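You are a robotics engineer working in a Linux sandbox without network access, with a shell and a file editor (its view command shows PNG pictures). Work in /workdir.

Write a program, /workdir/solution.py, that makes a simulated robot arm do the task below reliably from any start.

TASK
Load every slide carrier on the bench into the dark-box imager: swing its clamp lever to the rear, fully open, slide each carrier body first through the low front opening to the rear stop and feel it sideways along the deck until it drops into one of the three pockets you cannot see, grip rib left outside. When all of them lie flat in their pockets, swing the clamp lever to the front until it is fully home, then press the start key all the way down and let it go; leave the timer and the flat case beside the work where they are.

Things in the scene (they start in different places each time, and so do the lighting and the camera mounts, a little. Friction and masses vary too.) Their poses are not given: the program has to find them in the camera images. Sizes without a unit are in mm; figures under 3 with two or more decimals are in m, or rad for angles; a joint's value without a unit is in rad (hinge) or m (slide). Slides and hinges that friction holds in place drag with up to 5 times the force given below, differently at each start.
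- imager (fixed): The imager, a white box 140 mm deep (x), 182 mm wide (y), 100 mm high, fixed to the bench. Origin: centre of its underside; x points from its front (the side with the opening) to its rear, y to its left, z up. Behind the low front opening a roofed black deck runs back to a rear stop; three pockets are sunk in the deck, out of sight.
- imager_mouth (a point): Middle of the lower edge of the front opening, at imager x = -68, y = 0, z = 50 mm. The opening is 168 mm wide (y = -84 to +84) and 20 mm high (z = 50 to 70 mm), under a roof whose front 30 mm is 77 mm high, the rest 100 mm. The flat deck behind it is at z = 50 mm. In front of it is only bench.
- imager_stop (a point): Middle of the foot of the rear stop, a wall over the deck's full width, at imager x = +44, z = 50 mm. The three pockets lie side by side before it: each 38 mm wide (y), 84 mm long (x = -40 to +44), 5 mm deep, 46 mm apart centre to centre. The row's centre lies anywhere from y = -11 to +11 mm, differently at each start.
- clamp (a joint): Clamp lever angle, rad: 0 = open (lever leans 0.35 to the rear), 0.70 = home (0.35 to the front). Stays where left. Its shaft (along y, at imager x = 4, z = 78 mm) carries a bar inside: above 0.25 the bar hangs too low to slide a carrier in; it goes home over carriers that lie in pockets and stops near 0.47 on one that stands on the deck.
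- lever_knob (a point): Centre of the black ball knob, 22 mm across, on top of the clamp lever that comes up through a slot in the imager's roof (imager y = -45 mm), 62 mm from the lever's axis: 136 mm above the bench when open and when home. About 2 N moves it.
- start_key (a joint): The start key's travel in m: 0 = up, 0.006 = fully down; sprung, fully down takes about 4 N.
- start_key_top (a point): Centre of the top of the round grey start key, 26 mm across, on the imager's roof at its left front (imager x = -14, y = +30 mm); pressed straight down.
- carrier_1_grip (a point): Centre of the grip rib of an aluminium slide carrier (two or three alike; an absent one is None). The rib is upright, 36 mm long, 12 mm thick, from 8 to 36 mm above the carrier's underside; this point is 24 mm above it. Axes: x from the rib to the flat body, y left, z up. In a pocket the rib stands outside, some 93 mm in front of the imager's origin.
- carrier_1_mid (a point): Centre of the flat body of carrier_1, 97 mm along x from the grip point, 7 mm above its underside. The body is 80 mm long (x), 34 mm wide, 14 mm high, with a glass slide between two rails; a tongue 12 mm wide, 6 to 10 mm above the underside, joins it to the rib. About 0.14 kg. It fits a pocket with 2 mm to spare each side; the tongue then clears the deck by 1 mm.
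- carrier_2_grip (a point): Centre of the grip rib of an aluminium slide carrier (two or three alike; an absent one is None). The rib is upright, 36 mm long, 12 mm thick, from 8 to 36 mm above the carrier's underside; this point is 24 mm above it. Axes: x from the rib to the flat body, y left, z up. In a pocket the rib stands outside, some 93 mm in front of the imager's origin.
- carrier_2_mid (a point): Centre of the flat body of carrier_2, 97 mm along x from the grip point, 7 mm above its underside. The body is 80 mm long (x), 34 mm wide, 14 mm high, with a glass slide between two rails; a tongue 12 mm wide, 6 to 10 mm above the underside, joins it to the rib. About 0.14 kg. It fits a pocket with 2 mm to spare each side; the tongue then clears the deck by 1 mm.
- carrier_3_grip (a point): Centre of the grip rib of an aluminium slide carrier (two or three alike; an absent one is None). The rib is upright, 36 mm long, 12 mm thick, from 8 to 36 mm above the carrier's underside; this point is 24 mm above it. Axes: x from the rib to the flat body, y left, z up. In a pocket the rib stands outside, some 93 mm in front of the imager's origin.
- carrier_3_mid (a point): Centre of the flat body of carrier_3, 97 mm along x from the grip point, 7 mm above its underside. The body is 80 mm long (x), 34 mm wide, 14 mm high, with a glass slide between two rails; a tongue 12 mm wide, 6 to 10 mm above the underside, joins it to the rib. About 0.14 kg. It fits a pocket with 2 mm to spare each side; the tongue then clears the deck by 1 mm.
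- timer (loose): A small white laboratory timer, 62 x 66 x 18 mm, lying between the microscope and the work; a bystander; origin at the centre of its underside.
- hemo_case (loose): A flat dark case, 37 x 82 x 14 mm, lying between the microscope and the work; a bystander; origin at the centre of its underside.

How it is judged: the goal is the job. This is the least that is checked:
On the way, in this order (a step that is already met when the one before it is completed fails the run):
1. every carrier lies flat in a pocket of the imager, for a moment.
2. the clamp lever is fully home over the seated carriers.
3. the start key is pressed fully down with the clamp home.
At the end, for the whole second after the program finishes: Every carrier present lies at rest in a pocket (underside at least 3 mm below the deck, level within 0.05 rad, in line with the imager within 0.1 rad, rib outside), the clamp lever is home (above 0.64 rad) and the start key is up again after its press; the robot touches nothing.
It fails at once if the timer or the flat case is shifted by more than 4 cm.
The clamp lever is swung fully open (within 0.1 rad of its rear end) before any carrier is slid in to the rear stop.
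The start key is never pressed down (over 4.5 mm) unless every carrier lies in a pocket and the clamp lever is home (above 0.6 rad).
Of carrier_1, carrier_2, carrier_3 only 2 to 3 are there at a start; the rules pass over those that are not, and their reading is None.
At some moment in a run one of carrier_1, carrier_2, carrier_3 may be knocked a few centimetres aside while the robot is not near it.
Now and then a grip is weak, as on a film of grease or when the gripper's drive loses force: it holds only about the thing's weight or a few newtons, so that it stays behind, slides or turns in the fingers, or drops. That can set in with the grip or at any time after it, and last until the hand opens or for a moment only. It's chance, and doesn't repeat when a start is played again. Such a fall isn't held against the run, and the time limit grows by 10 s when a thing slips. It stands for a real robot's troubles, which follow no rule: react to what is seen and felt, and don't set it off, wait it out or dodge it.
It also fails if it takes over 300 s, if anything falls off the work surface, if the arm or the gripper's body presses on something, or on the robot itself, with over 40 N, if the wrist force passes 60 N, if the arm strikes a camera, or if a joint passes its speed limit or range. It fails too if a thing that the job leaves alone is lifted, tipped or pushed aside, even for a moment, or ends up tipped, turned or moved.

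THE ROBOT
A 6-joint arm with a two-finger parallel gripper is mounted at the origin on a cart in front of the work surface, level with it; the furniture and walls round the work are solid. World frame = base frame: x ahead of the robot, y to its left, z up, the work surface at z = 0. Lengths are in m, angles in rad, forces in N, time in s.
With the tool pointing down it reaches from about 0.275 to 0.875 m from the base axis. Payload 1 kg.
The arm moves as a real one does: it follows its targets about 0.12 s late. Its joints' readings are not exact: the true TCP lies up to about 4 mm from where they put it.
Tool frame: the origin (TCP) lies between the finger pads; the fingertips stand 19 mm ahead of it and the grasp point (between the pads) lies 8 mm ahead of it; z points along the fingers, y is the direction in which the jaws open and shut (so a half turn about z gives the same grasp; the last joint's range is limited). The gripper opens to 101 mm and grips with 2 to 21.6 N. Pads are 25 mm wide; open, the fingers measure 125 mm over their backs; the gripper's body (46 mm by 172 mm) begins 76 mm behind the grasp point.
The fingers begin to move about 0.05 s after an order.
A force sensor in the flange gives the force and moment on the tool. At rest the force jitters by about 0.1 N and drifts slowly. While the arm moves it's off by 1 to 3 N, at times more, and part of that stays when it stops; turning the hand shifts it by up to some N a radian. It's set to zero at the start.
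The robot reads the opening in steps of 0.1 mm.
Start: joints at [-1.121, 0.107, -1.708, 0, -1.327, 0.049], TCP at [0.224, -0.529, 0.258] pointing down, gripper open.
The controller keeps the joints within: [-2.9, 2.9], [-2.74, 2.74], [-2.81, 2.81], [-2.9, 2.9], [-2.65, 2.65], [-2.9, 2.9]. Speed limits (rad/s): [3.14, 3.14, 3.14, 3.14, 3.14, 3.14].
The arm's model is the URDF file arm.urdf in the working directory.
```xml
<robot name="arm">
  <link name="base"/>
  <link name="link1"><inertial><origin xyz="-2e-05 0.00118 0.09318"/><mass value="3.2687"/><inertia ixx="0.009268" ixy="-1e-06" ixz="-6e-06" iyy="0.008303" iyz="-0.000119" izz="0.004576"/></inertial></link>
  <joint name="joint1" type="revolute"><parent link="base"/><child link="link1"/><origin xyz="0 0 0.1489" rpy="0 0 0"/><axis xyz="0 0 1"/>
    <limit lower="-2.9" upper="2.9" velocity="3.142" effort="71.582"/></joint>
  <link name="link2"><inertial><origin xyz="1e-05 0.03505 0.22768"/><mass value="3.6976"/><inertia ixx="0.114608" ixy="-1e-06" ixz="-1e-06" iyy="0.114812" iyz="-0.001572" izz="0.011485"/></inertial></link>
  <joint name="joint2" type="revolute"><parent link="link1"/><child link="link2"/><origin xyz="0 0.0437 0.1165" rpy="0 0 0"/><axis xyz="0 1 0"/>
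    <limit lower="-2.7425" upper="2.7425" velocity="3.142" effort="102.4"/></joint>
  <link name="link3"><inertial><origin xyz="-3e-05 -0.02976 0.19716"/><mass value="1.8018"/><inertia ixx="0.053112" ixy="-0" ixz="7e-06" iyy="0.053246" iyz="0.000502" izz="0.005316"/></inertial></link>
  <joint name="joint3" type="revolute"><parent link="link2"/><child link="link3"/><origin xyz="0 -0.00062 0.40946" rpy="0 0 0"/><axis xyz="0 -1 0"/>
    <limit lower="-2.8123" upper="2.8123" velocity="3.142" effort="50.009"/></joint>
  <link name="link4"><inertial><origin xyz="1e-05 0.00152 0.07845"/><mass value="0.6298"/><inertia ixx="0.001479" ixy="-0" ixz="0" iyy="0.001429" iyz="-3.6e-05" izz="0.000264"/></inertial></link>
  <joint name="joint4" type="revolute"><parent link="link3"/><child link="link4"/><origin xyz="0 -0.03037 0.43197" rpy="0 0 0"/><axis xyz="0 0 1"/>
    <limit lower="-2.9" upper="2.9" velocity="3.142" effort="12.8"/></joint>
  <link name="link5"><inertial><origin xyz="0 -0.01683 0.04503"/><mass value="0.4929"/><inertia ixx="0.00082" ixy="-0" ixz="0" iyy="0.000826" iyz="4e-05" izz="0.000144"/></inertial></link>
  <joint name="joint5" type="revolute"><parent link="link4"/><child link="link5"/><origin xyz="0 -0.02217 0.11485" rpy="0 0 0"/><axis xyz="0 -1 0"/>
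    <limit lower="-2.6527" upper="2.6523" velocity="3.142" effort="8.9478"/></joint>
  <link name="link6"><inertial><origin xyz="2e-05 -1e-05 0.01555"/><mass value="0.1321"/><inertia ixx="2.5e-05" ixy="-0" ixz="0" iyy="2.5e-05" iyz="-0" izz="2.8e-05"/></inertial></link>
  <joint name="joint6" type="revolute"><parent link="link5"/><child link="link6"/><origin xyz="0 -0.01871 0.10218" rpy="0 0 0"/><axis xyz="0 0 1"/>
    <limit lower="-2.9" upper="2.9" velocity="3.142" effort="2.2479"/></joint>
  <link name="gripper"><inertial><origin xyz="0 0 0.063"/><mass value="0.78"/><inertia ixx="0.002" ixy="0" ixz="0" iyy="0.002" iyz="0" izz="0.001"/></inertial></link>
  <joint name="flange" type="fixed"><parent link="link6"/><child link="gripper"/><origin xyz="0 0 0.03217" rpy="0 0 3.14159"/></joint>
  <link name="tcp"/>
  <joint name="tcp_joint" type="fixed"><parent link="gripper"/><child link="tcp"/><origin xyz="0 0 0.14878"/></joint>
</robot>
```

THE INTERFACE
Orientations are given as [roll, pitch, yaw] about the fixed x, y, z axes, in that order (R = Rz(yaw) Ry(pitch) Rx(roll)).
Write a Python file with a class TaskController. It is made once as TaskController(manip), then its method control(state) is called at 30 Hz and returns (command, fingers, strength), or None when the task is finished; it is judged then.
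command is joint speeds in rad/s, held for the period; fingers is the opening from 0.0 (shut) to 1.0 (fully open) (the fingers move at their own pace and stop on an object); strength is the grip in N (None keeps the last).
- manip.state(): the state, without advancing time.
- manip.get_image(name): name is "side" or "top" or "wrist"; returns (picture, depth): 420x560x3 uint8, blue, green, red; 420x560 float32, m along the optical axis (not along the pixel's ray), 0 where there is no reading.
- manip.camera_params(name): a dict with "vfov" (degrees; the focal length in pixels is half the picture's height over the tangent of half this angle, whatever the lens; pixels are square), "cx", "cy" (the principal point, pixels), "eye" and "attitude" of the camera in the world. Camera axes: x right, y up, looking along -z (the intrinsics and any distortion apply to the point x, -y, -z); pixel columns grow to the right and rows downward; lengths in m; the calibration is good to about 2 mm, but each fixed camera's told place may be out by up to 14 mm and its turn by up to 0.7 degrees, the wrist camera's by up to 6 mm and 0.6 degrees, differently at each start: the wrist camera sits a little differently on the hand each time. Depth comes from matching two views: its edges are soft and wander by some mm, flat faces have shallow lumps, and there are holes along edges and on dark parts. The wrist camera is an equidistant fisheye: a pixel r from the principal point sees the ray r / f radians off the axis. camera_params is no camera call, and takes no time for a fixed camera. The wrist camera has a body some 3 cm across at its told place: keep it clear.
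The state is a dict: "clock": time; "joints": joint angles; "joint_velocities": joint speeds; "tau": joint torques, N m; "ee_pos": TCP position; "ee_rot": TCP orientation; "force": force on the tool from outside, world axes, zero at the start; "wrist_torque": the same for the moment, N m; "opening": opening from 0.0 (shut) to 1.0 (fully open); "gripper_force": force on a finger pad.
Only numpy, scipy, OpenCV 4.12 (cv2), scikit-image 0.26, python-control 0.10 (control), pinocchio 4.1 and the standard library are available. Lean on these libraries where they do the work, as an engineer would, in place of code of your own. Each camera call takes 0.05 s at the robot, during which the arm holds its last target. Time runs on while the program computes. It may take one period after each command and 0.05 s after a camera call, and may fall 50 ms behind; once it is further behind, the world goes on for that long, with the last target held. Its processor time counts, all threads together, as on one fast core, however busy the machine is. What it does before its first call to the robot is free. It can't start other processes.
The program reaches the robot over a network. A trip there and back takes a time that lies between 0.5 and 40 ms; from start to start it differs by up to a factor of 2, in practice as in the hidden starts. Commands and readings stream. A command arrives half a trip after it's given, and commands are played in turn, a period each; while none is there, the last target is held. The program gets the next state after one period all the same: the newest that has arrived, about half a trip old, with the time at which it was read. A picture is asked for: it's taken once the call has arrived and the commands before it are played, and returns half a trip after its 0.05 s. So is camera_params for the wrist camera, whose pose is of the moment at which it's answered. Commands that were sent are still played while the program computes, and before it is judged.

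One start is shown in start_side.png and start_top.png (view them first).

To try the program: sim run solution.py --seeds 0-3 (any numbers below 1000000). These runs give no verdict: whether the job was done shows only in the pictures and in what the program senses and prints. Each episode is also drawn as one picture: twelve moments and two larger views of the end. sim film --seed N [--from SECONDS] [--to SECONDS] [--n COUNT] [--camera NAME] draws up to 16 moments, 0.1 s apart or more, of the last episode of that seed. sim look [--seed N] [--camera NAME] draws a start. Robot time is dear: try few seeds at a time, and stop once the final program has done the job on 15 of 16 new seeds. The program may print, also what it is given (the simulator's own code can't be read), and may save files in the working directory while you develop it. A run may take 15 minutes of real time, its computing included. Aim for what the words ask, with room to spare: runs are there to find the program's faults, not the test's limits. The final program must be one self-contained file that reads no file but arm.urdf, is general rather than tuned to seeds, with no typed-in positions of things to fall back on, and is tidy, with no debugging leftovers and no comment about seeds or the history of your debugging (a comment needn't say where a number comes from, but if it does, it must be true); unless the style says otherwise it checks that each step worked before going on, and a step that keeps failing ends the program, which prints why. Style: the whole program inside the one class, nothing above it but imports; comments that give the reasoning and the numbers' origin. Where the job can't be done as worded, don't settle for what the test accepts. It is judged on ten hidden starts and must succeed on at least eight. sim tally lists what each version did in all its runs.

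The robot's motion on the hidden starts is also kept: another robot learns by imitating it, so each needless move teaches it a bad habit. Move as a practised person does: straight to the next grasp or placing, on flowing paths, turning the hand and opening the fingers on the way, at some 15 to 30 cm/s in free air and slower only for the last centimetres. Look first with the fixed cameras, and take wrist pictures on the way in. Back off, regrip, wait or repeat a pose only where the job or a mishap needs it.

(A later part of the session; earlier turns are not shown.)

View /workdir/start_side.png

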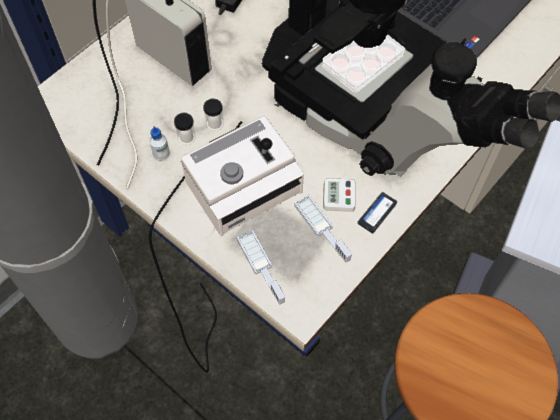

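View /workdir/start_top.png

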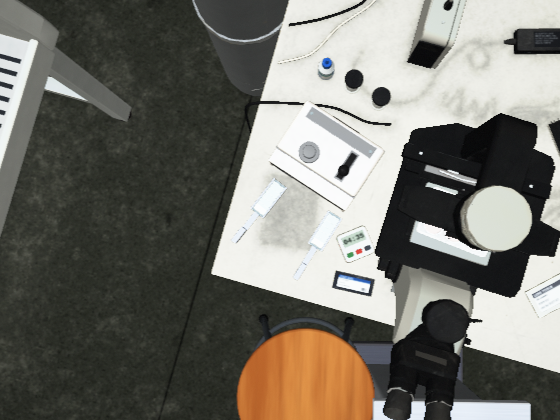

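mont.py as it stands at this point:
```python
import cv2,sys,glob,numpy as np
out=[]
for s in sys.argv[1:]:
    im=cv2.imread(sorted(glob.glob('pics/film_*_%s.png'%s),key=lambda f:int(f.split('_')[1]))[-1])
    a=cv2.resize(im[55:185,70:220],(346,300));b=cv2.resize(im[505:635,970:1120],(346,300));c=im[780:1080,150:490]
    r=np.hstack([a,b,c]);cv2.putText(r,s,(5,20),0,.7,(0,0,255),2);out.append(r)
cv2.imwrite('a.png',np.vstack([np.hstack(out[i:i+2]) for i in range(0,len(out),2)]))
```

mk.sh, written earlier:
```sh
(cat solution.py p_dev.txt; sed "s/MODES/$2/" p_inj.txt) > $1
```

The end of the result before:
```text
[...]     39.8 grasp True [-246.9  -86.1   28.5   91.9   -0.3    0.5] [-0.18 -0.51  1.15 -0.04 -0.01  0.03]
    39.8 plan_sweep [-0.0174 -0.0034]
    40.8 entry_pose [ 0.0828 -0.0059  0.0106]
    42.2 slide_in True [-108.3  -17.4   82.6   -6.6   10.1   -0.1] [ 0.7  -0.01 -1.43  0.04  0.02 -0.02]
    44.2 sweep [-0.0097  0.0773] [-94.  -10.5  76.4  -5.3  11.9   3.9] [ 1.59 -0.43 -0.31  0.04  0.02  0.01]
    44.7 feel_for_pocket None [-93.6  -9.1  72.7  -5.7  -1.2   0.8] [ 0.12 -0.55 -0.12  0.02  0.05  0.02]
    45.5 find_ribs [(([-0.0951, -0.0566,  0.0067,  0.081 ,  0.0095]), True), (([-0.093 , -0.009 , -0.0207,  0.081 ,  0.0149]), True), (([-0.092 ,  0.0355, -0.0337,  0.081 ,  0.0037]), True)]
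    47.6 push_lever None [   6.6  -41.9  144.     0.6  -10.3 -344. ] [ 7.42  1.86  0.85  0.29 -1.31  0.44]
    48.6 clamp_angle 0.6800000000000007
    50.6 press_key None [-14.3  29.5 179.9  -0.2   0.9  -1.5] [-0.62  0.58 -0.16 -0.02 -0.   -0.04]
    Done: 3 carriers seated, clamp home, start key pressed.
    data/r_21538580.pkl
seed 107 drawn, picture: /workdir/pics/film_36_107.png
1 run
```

```bash
cd /workdir; md5sum solution.py; sim run solution.py --seeds 200-207 | grep -v drawn; sim run solution.py --seeds 208-215 | grep -v drawn; python3 mont.py 200 201 202 203 204 205 206 207; mv a.png b.png; python3 mont.py 208 209 210 211 212 213 214 215
```

View /workdir/b.png

View /workdir/a.png

```text
de5f7391ebe06c0c81e758f6ce9f4c20  solution.py
seed 200: ran (34.49 s, 0.08 s of it while the program computed)
  peaks (forces smoothed over 0.04 s; joint_speed as a share of its limit): {'wrist_N': 12.22, 'joint_speed': 0.44}
  printed:
    Done: 3 carriers seated, clamp home, start key pressed.
seed 201: ran (32.82 s, 0.08 s of it while the program computed)
  peaks (forces smoothed over 0.04 s; joint_speed as a share of its limit): {'wrist_N': 13.37, 'joint_speed': 0.29}
  printed:
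    The carrier slipped or did not go in: putting it down to grip it afresh.
    Done: 2 carriers seated, clamp home, start key pressed.
seed 202: ran (34.49 s, 0.21 s of it while the program computed)
  peaks (forces smoothed over 0.04 s; joint_speed as a share of its limit): {'wrist_N': 13.29, 'joint_speed': 0.32}
  printed:
    Done: 3 carriers seated, clamp home, start key pressed.
seed 203: ran (28.57 s, 0.17 s of it while the program computed)
  peaks (forces smoothed over 0.04 s; joint_speed as a share of its limit): {'wrist_N': 12.9, 'joint_speed': 0.41}
  printed:
    Done: 2 carriers seated, clamp home, start key pressed.
seed 204: ran (34.03 s)
  peaks (forces smoothed over 0.04 s; joint_speed as a share of its limit): {'wrist_N': 14.16, 'joint_speed': 0.46}
  printed:
    Done: 3 carriers seated, clamp home, start key pressed.
seed 205: ran (26.92 s)
  peaks (forces smoothed over 0.04 s; joint_speed as a share of its limit): {'wrist_N': 12.43, 'joint_speed': 0.4}
  printed:
    Done: 2 carriers seated, clamp home, start key pressed.
seed 206: ran (27.27 s, 0.08 s of it while the program computed)
  peaks (forces smoothed over 0.04 s; joint_speed as a share of its limit): {'wrist_N': 13.89, 'joint_speed': 0.32}
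  printed:
    Done: 2 carriers seated, clamp home, start key pressed.
seed 207: ran (34.08 s)
  peaks (forces smoothed over 0.04 s; joint_speed as a share of its limit): {'wrist_N': 13.2, 'joint_speed': 0.43}
  printed:
    Done: 3 carriers seated, clamp home, start key pressed.
8 run
seed 208: ran (39.97 s)
  peaks (forces smoothed over 0.04 s; joint_speed as a share of its limit): {'wrist_N': 14.36, 'joint_speed': 0.33}
  printed:
    The carrier slipped or did not go in: putting it down to grip it afresh.
    Done: 3 carriers seated, clamp home, start key pressed.
seed 209: ran (34.78 s)
  peaks (forces smoothed over 0.04 s; joint_speed as a share of its limit): {'wrist_N': 13.06, 'joint_speed': 0.41}
  printed:
    Done: 3 carriers seated, clamp home, start key pressed.
seed 210: ran (34.04 s)
  peaks (forces smoothed over 0.04 s; joint_speed as a share of its limit): {'wrist_N': 12.56, 'joint_speed': 0.28}
  printed:
    Done: 3 carriers seated, clamp home, start key pressed.
seed 211: ran (34.98 s)
  peaks (forces smoothed over 0.04 s; joint_speed as a share of its limit): {'wrist_N': 13.06, 'joint_speed': 0.26}
  printed:
    Done: 3 carriers seated, clamp home, start key pressed.
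seed 212: ran (27.12 s)
  peaks (forces smoothed over 0.04 s; joint_speed as a share of its limit): {'wrist_N': 12.23, 'joint_speed': 0.4}
  printed:
    Done: 2 carriers seated, clamp home, start key pressed.
seed 213: ran (27.33 s)
  peaks (forces smoothed over 0.04 s; joint_speed as a share of its limit): {'wrist_N': 12.33, 'joint_speed': 0.4}
  printed:
    Done: 2 carriers seated, clamp home, start key pressed.
seed 214: ran (32.54 s)
  peaks (forces smoothed over 0.04 s; joint_speed as a share of its limit): {'wrist_N': 12.83, 'joint_speed': 0.31}
  printed:
    The carrier slipped or did not go in: putting it down to grip it afresh.
    Done: 2 carriers seated, clamp home, start key pressed.
seed 215: ran (27.51 s)
  peaks (forces smoothed over 0.04 s; joint_speed as a share of its limit): {'wrist_N': 13.76, 'joint_speed': 0.35}
  printed:
    Done: 2 carriers seated, clamp home, start key pressed.
8 run
```

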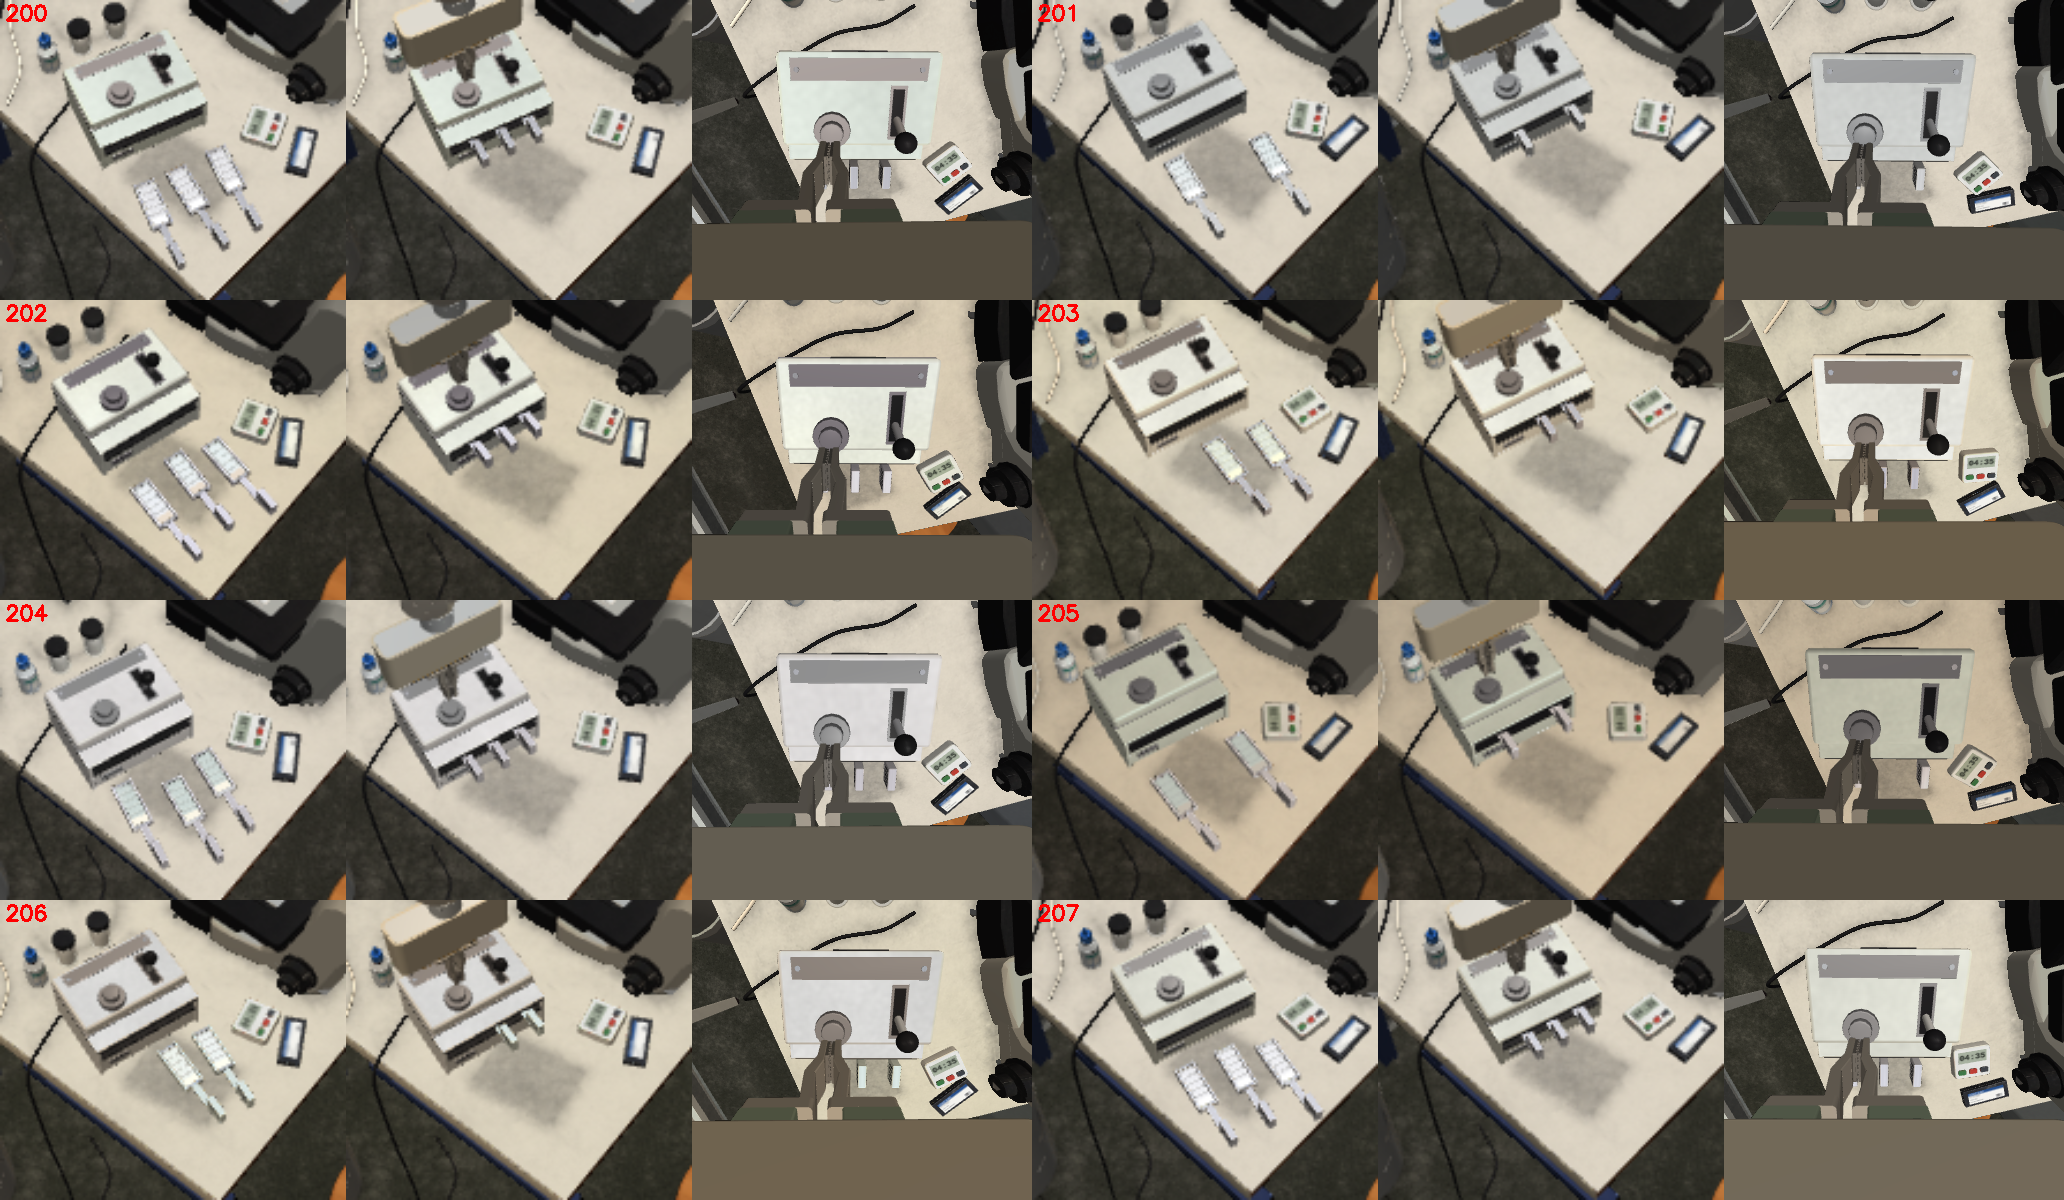

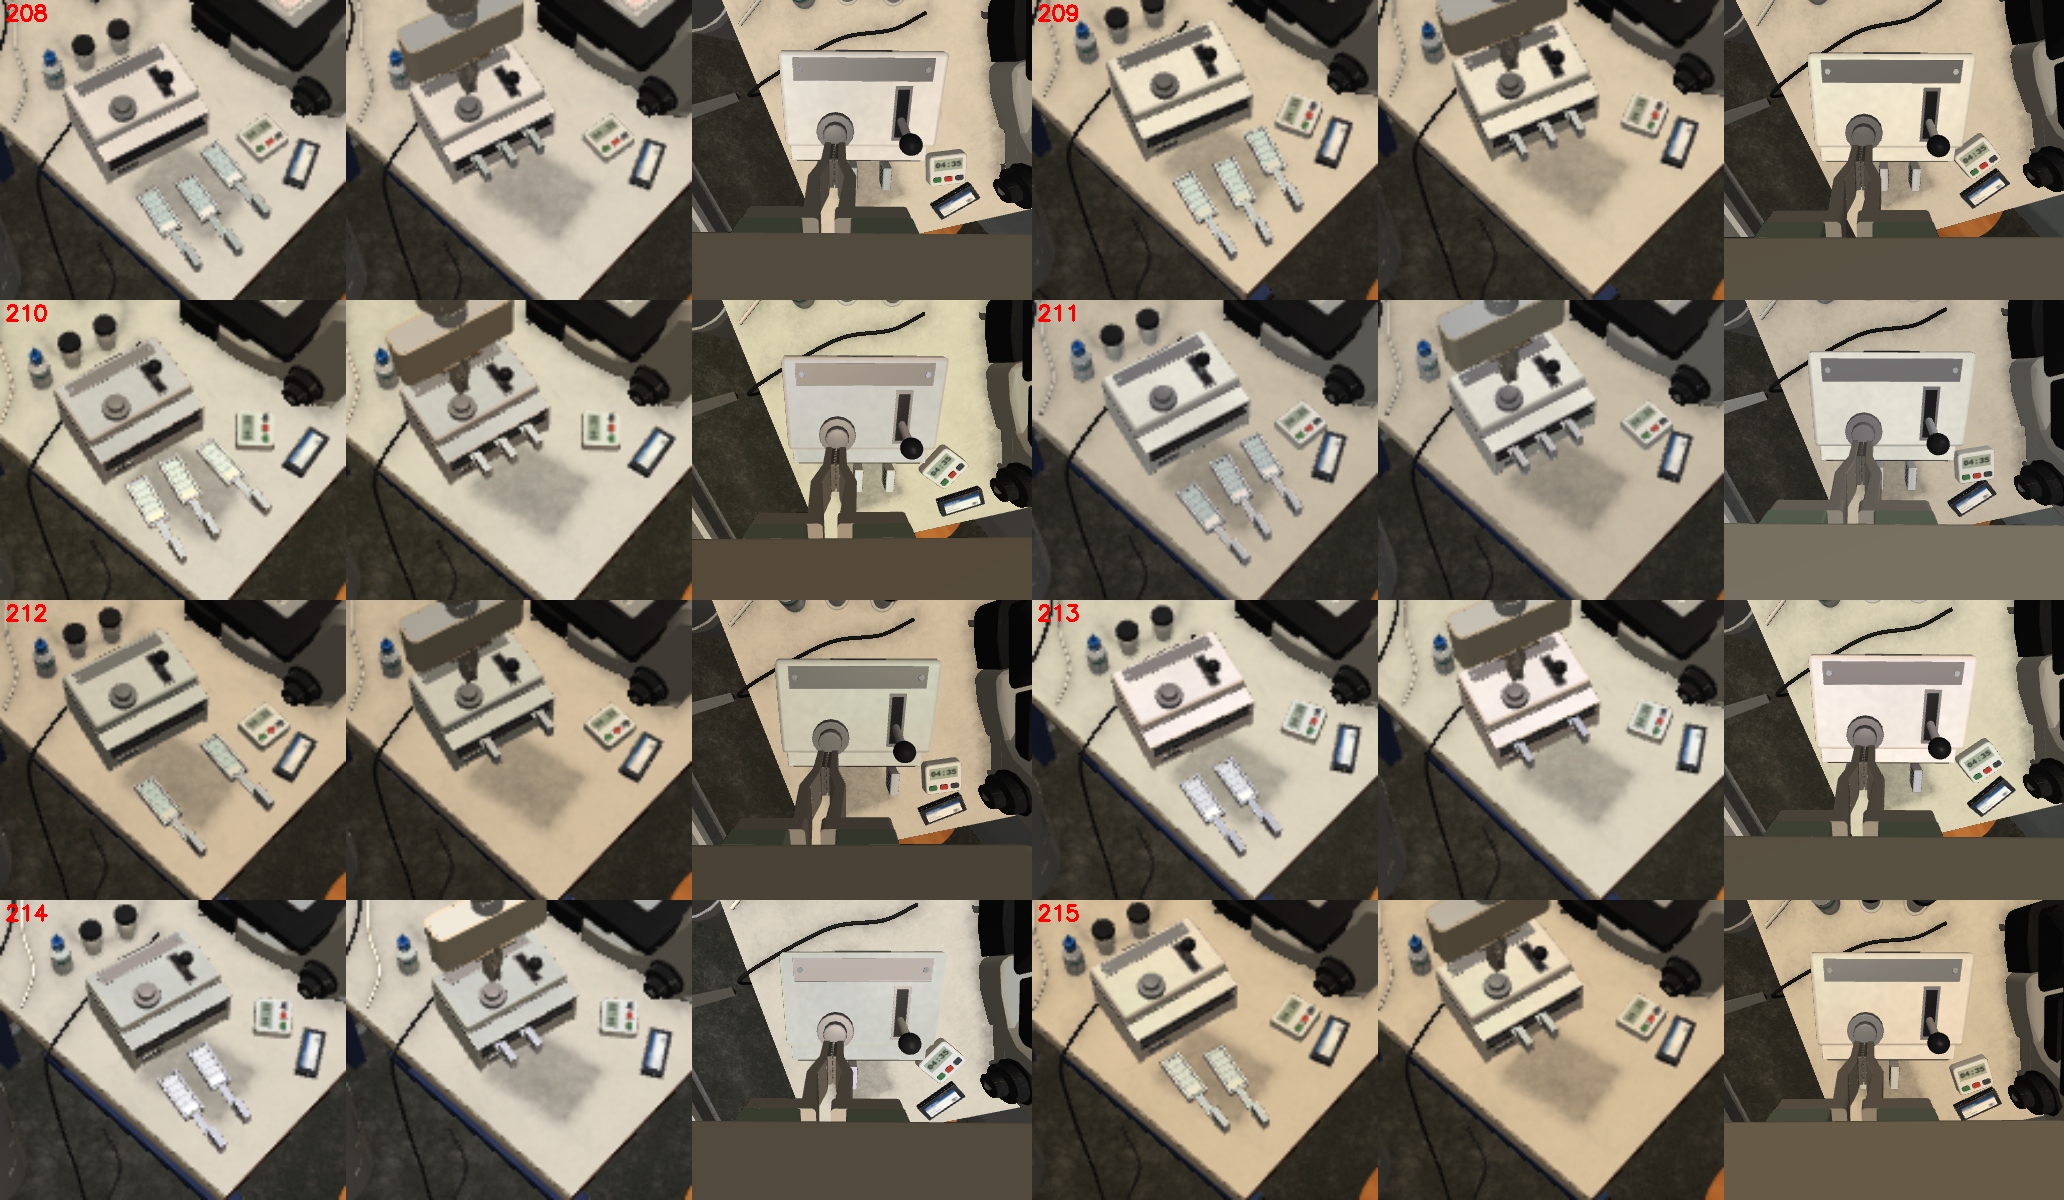

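```bash
cd /workdir; sim tally; for s in 201 208 214; do sim film --seed $s --from 8.6 --to 26.6 --n 16 --camera wrist; done; mkdir -p dev; mv *.txt mk.sh dev.py e?.py i?.py t?.py v?.py viz*.py see.py off.py pl*.py mont.py grab.py ?.png data dev/ ; rm -rf __pycache__; md5sum solution.py; ls
```

```text
versions 1-2: 8 runs
version 3, e2.py: 3 runs, on seeds 0-2; peak wrist force 13 N, highest fall 0 mm, largest shift of a thing to be left alone 0 mm
version 4, dev.py: 3 runs, on seeds 0-2; peak wrist force 17 N, highest fall 0 mm, largest shift of a thing to be left alone 0 mm
version 5, dev.py: 4 runs, on seeds 3-6; peak wrist force 16 N, highest fall 0 mm, largest shift of a thing to be left alone 0 mm
version 6, i1.py: 1 runs, on seeds 3; peak wrist force 13 N, highest fall 0 mm, largest shift of a thing to be left alone 0 mm
version 7, i2.py: 1 runs, on seeds 4; peak wrist force 12 N, highest fall 1 mm, largest shift of a thing to be left alone 0 mm
version 8, i1.py: 1 runs, on seeds 3; peak wrist force 12 N, highest fall 34 mm, largest shift of a thing to be left alone 0 mm
version 9, i1.py: 1 runs, on seeds 4; peak wrist force 12 N, highest fall 0 mm, largest shift of a thing to be left alone 0 mm
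version 10, dev.py: 4 runs, on seeds 10-13; peak wrist force 14 N, highest fall 0 mm, largest shift of a thing to be left alone 0 mm
version 11, solution.py: 8 runs, on seeds 100-107; peak wrist force 13 N, highest fall 0 mm, largest shift of a thing to be left alone 0 mm
version 12, i1.py: 1 runs, on seeds 107; peak wrist force 13 N, highest fall 0 mm, largest shift of a thing to be left alone 0 mm
version 13, i1.py: 1 runs, on seeds 107; peak wrist force 13 N, highest fall 0 mm, largest shift of a thing to be left alone 0 mm
version 14, solution.py as it stands: 16 runs, on seeds 200-215; peak wrist force 14 N, highest fall 0 mm, largest shift of a thing to be left alone 0 mm
picture: /workdir/pics/part_3_201.png
picture: /workdir/pics/part_4_208.png
picture: /workdir/pics/part_5_214.png
de5f7391ebe06c0c81e758f6ce9f4c20  solution.py
arm.urdf
dev
pics
solution.py
start_side.png
start_top.png
```

View /workdir/pics/part_3_201.png

View /workdir/pics/part_5_214.png

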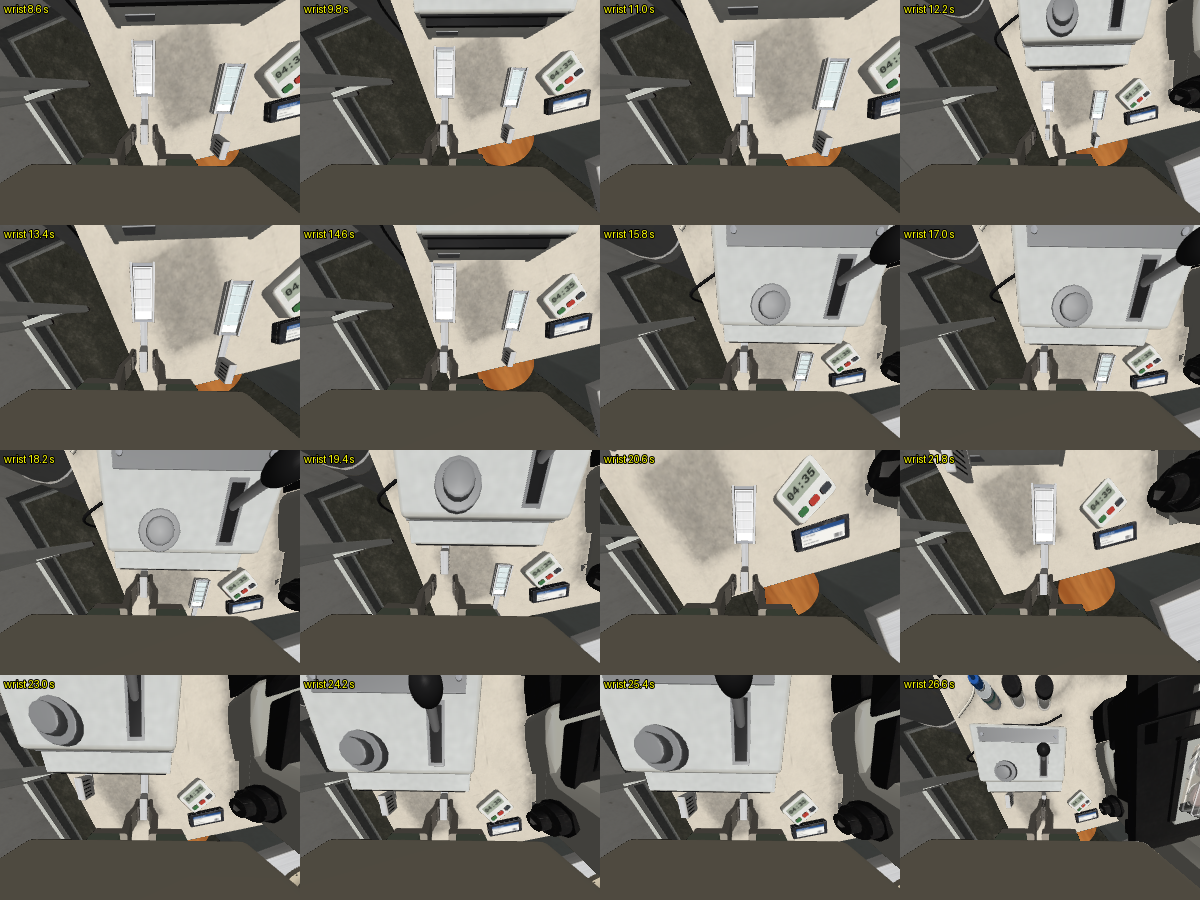

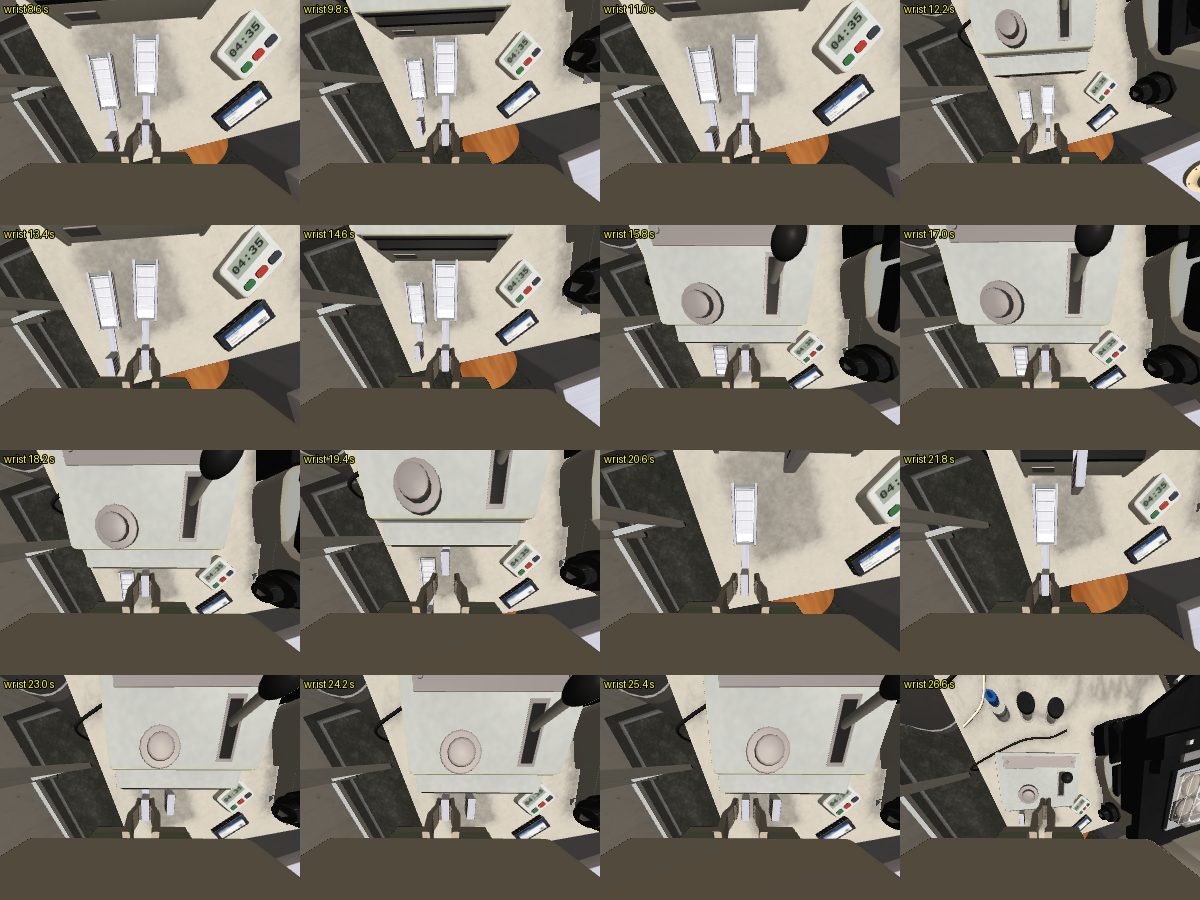

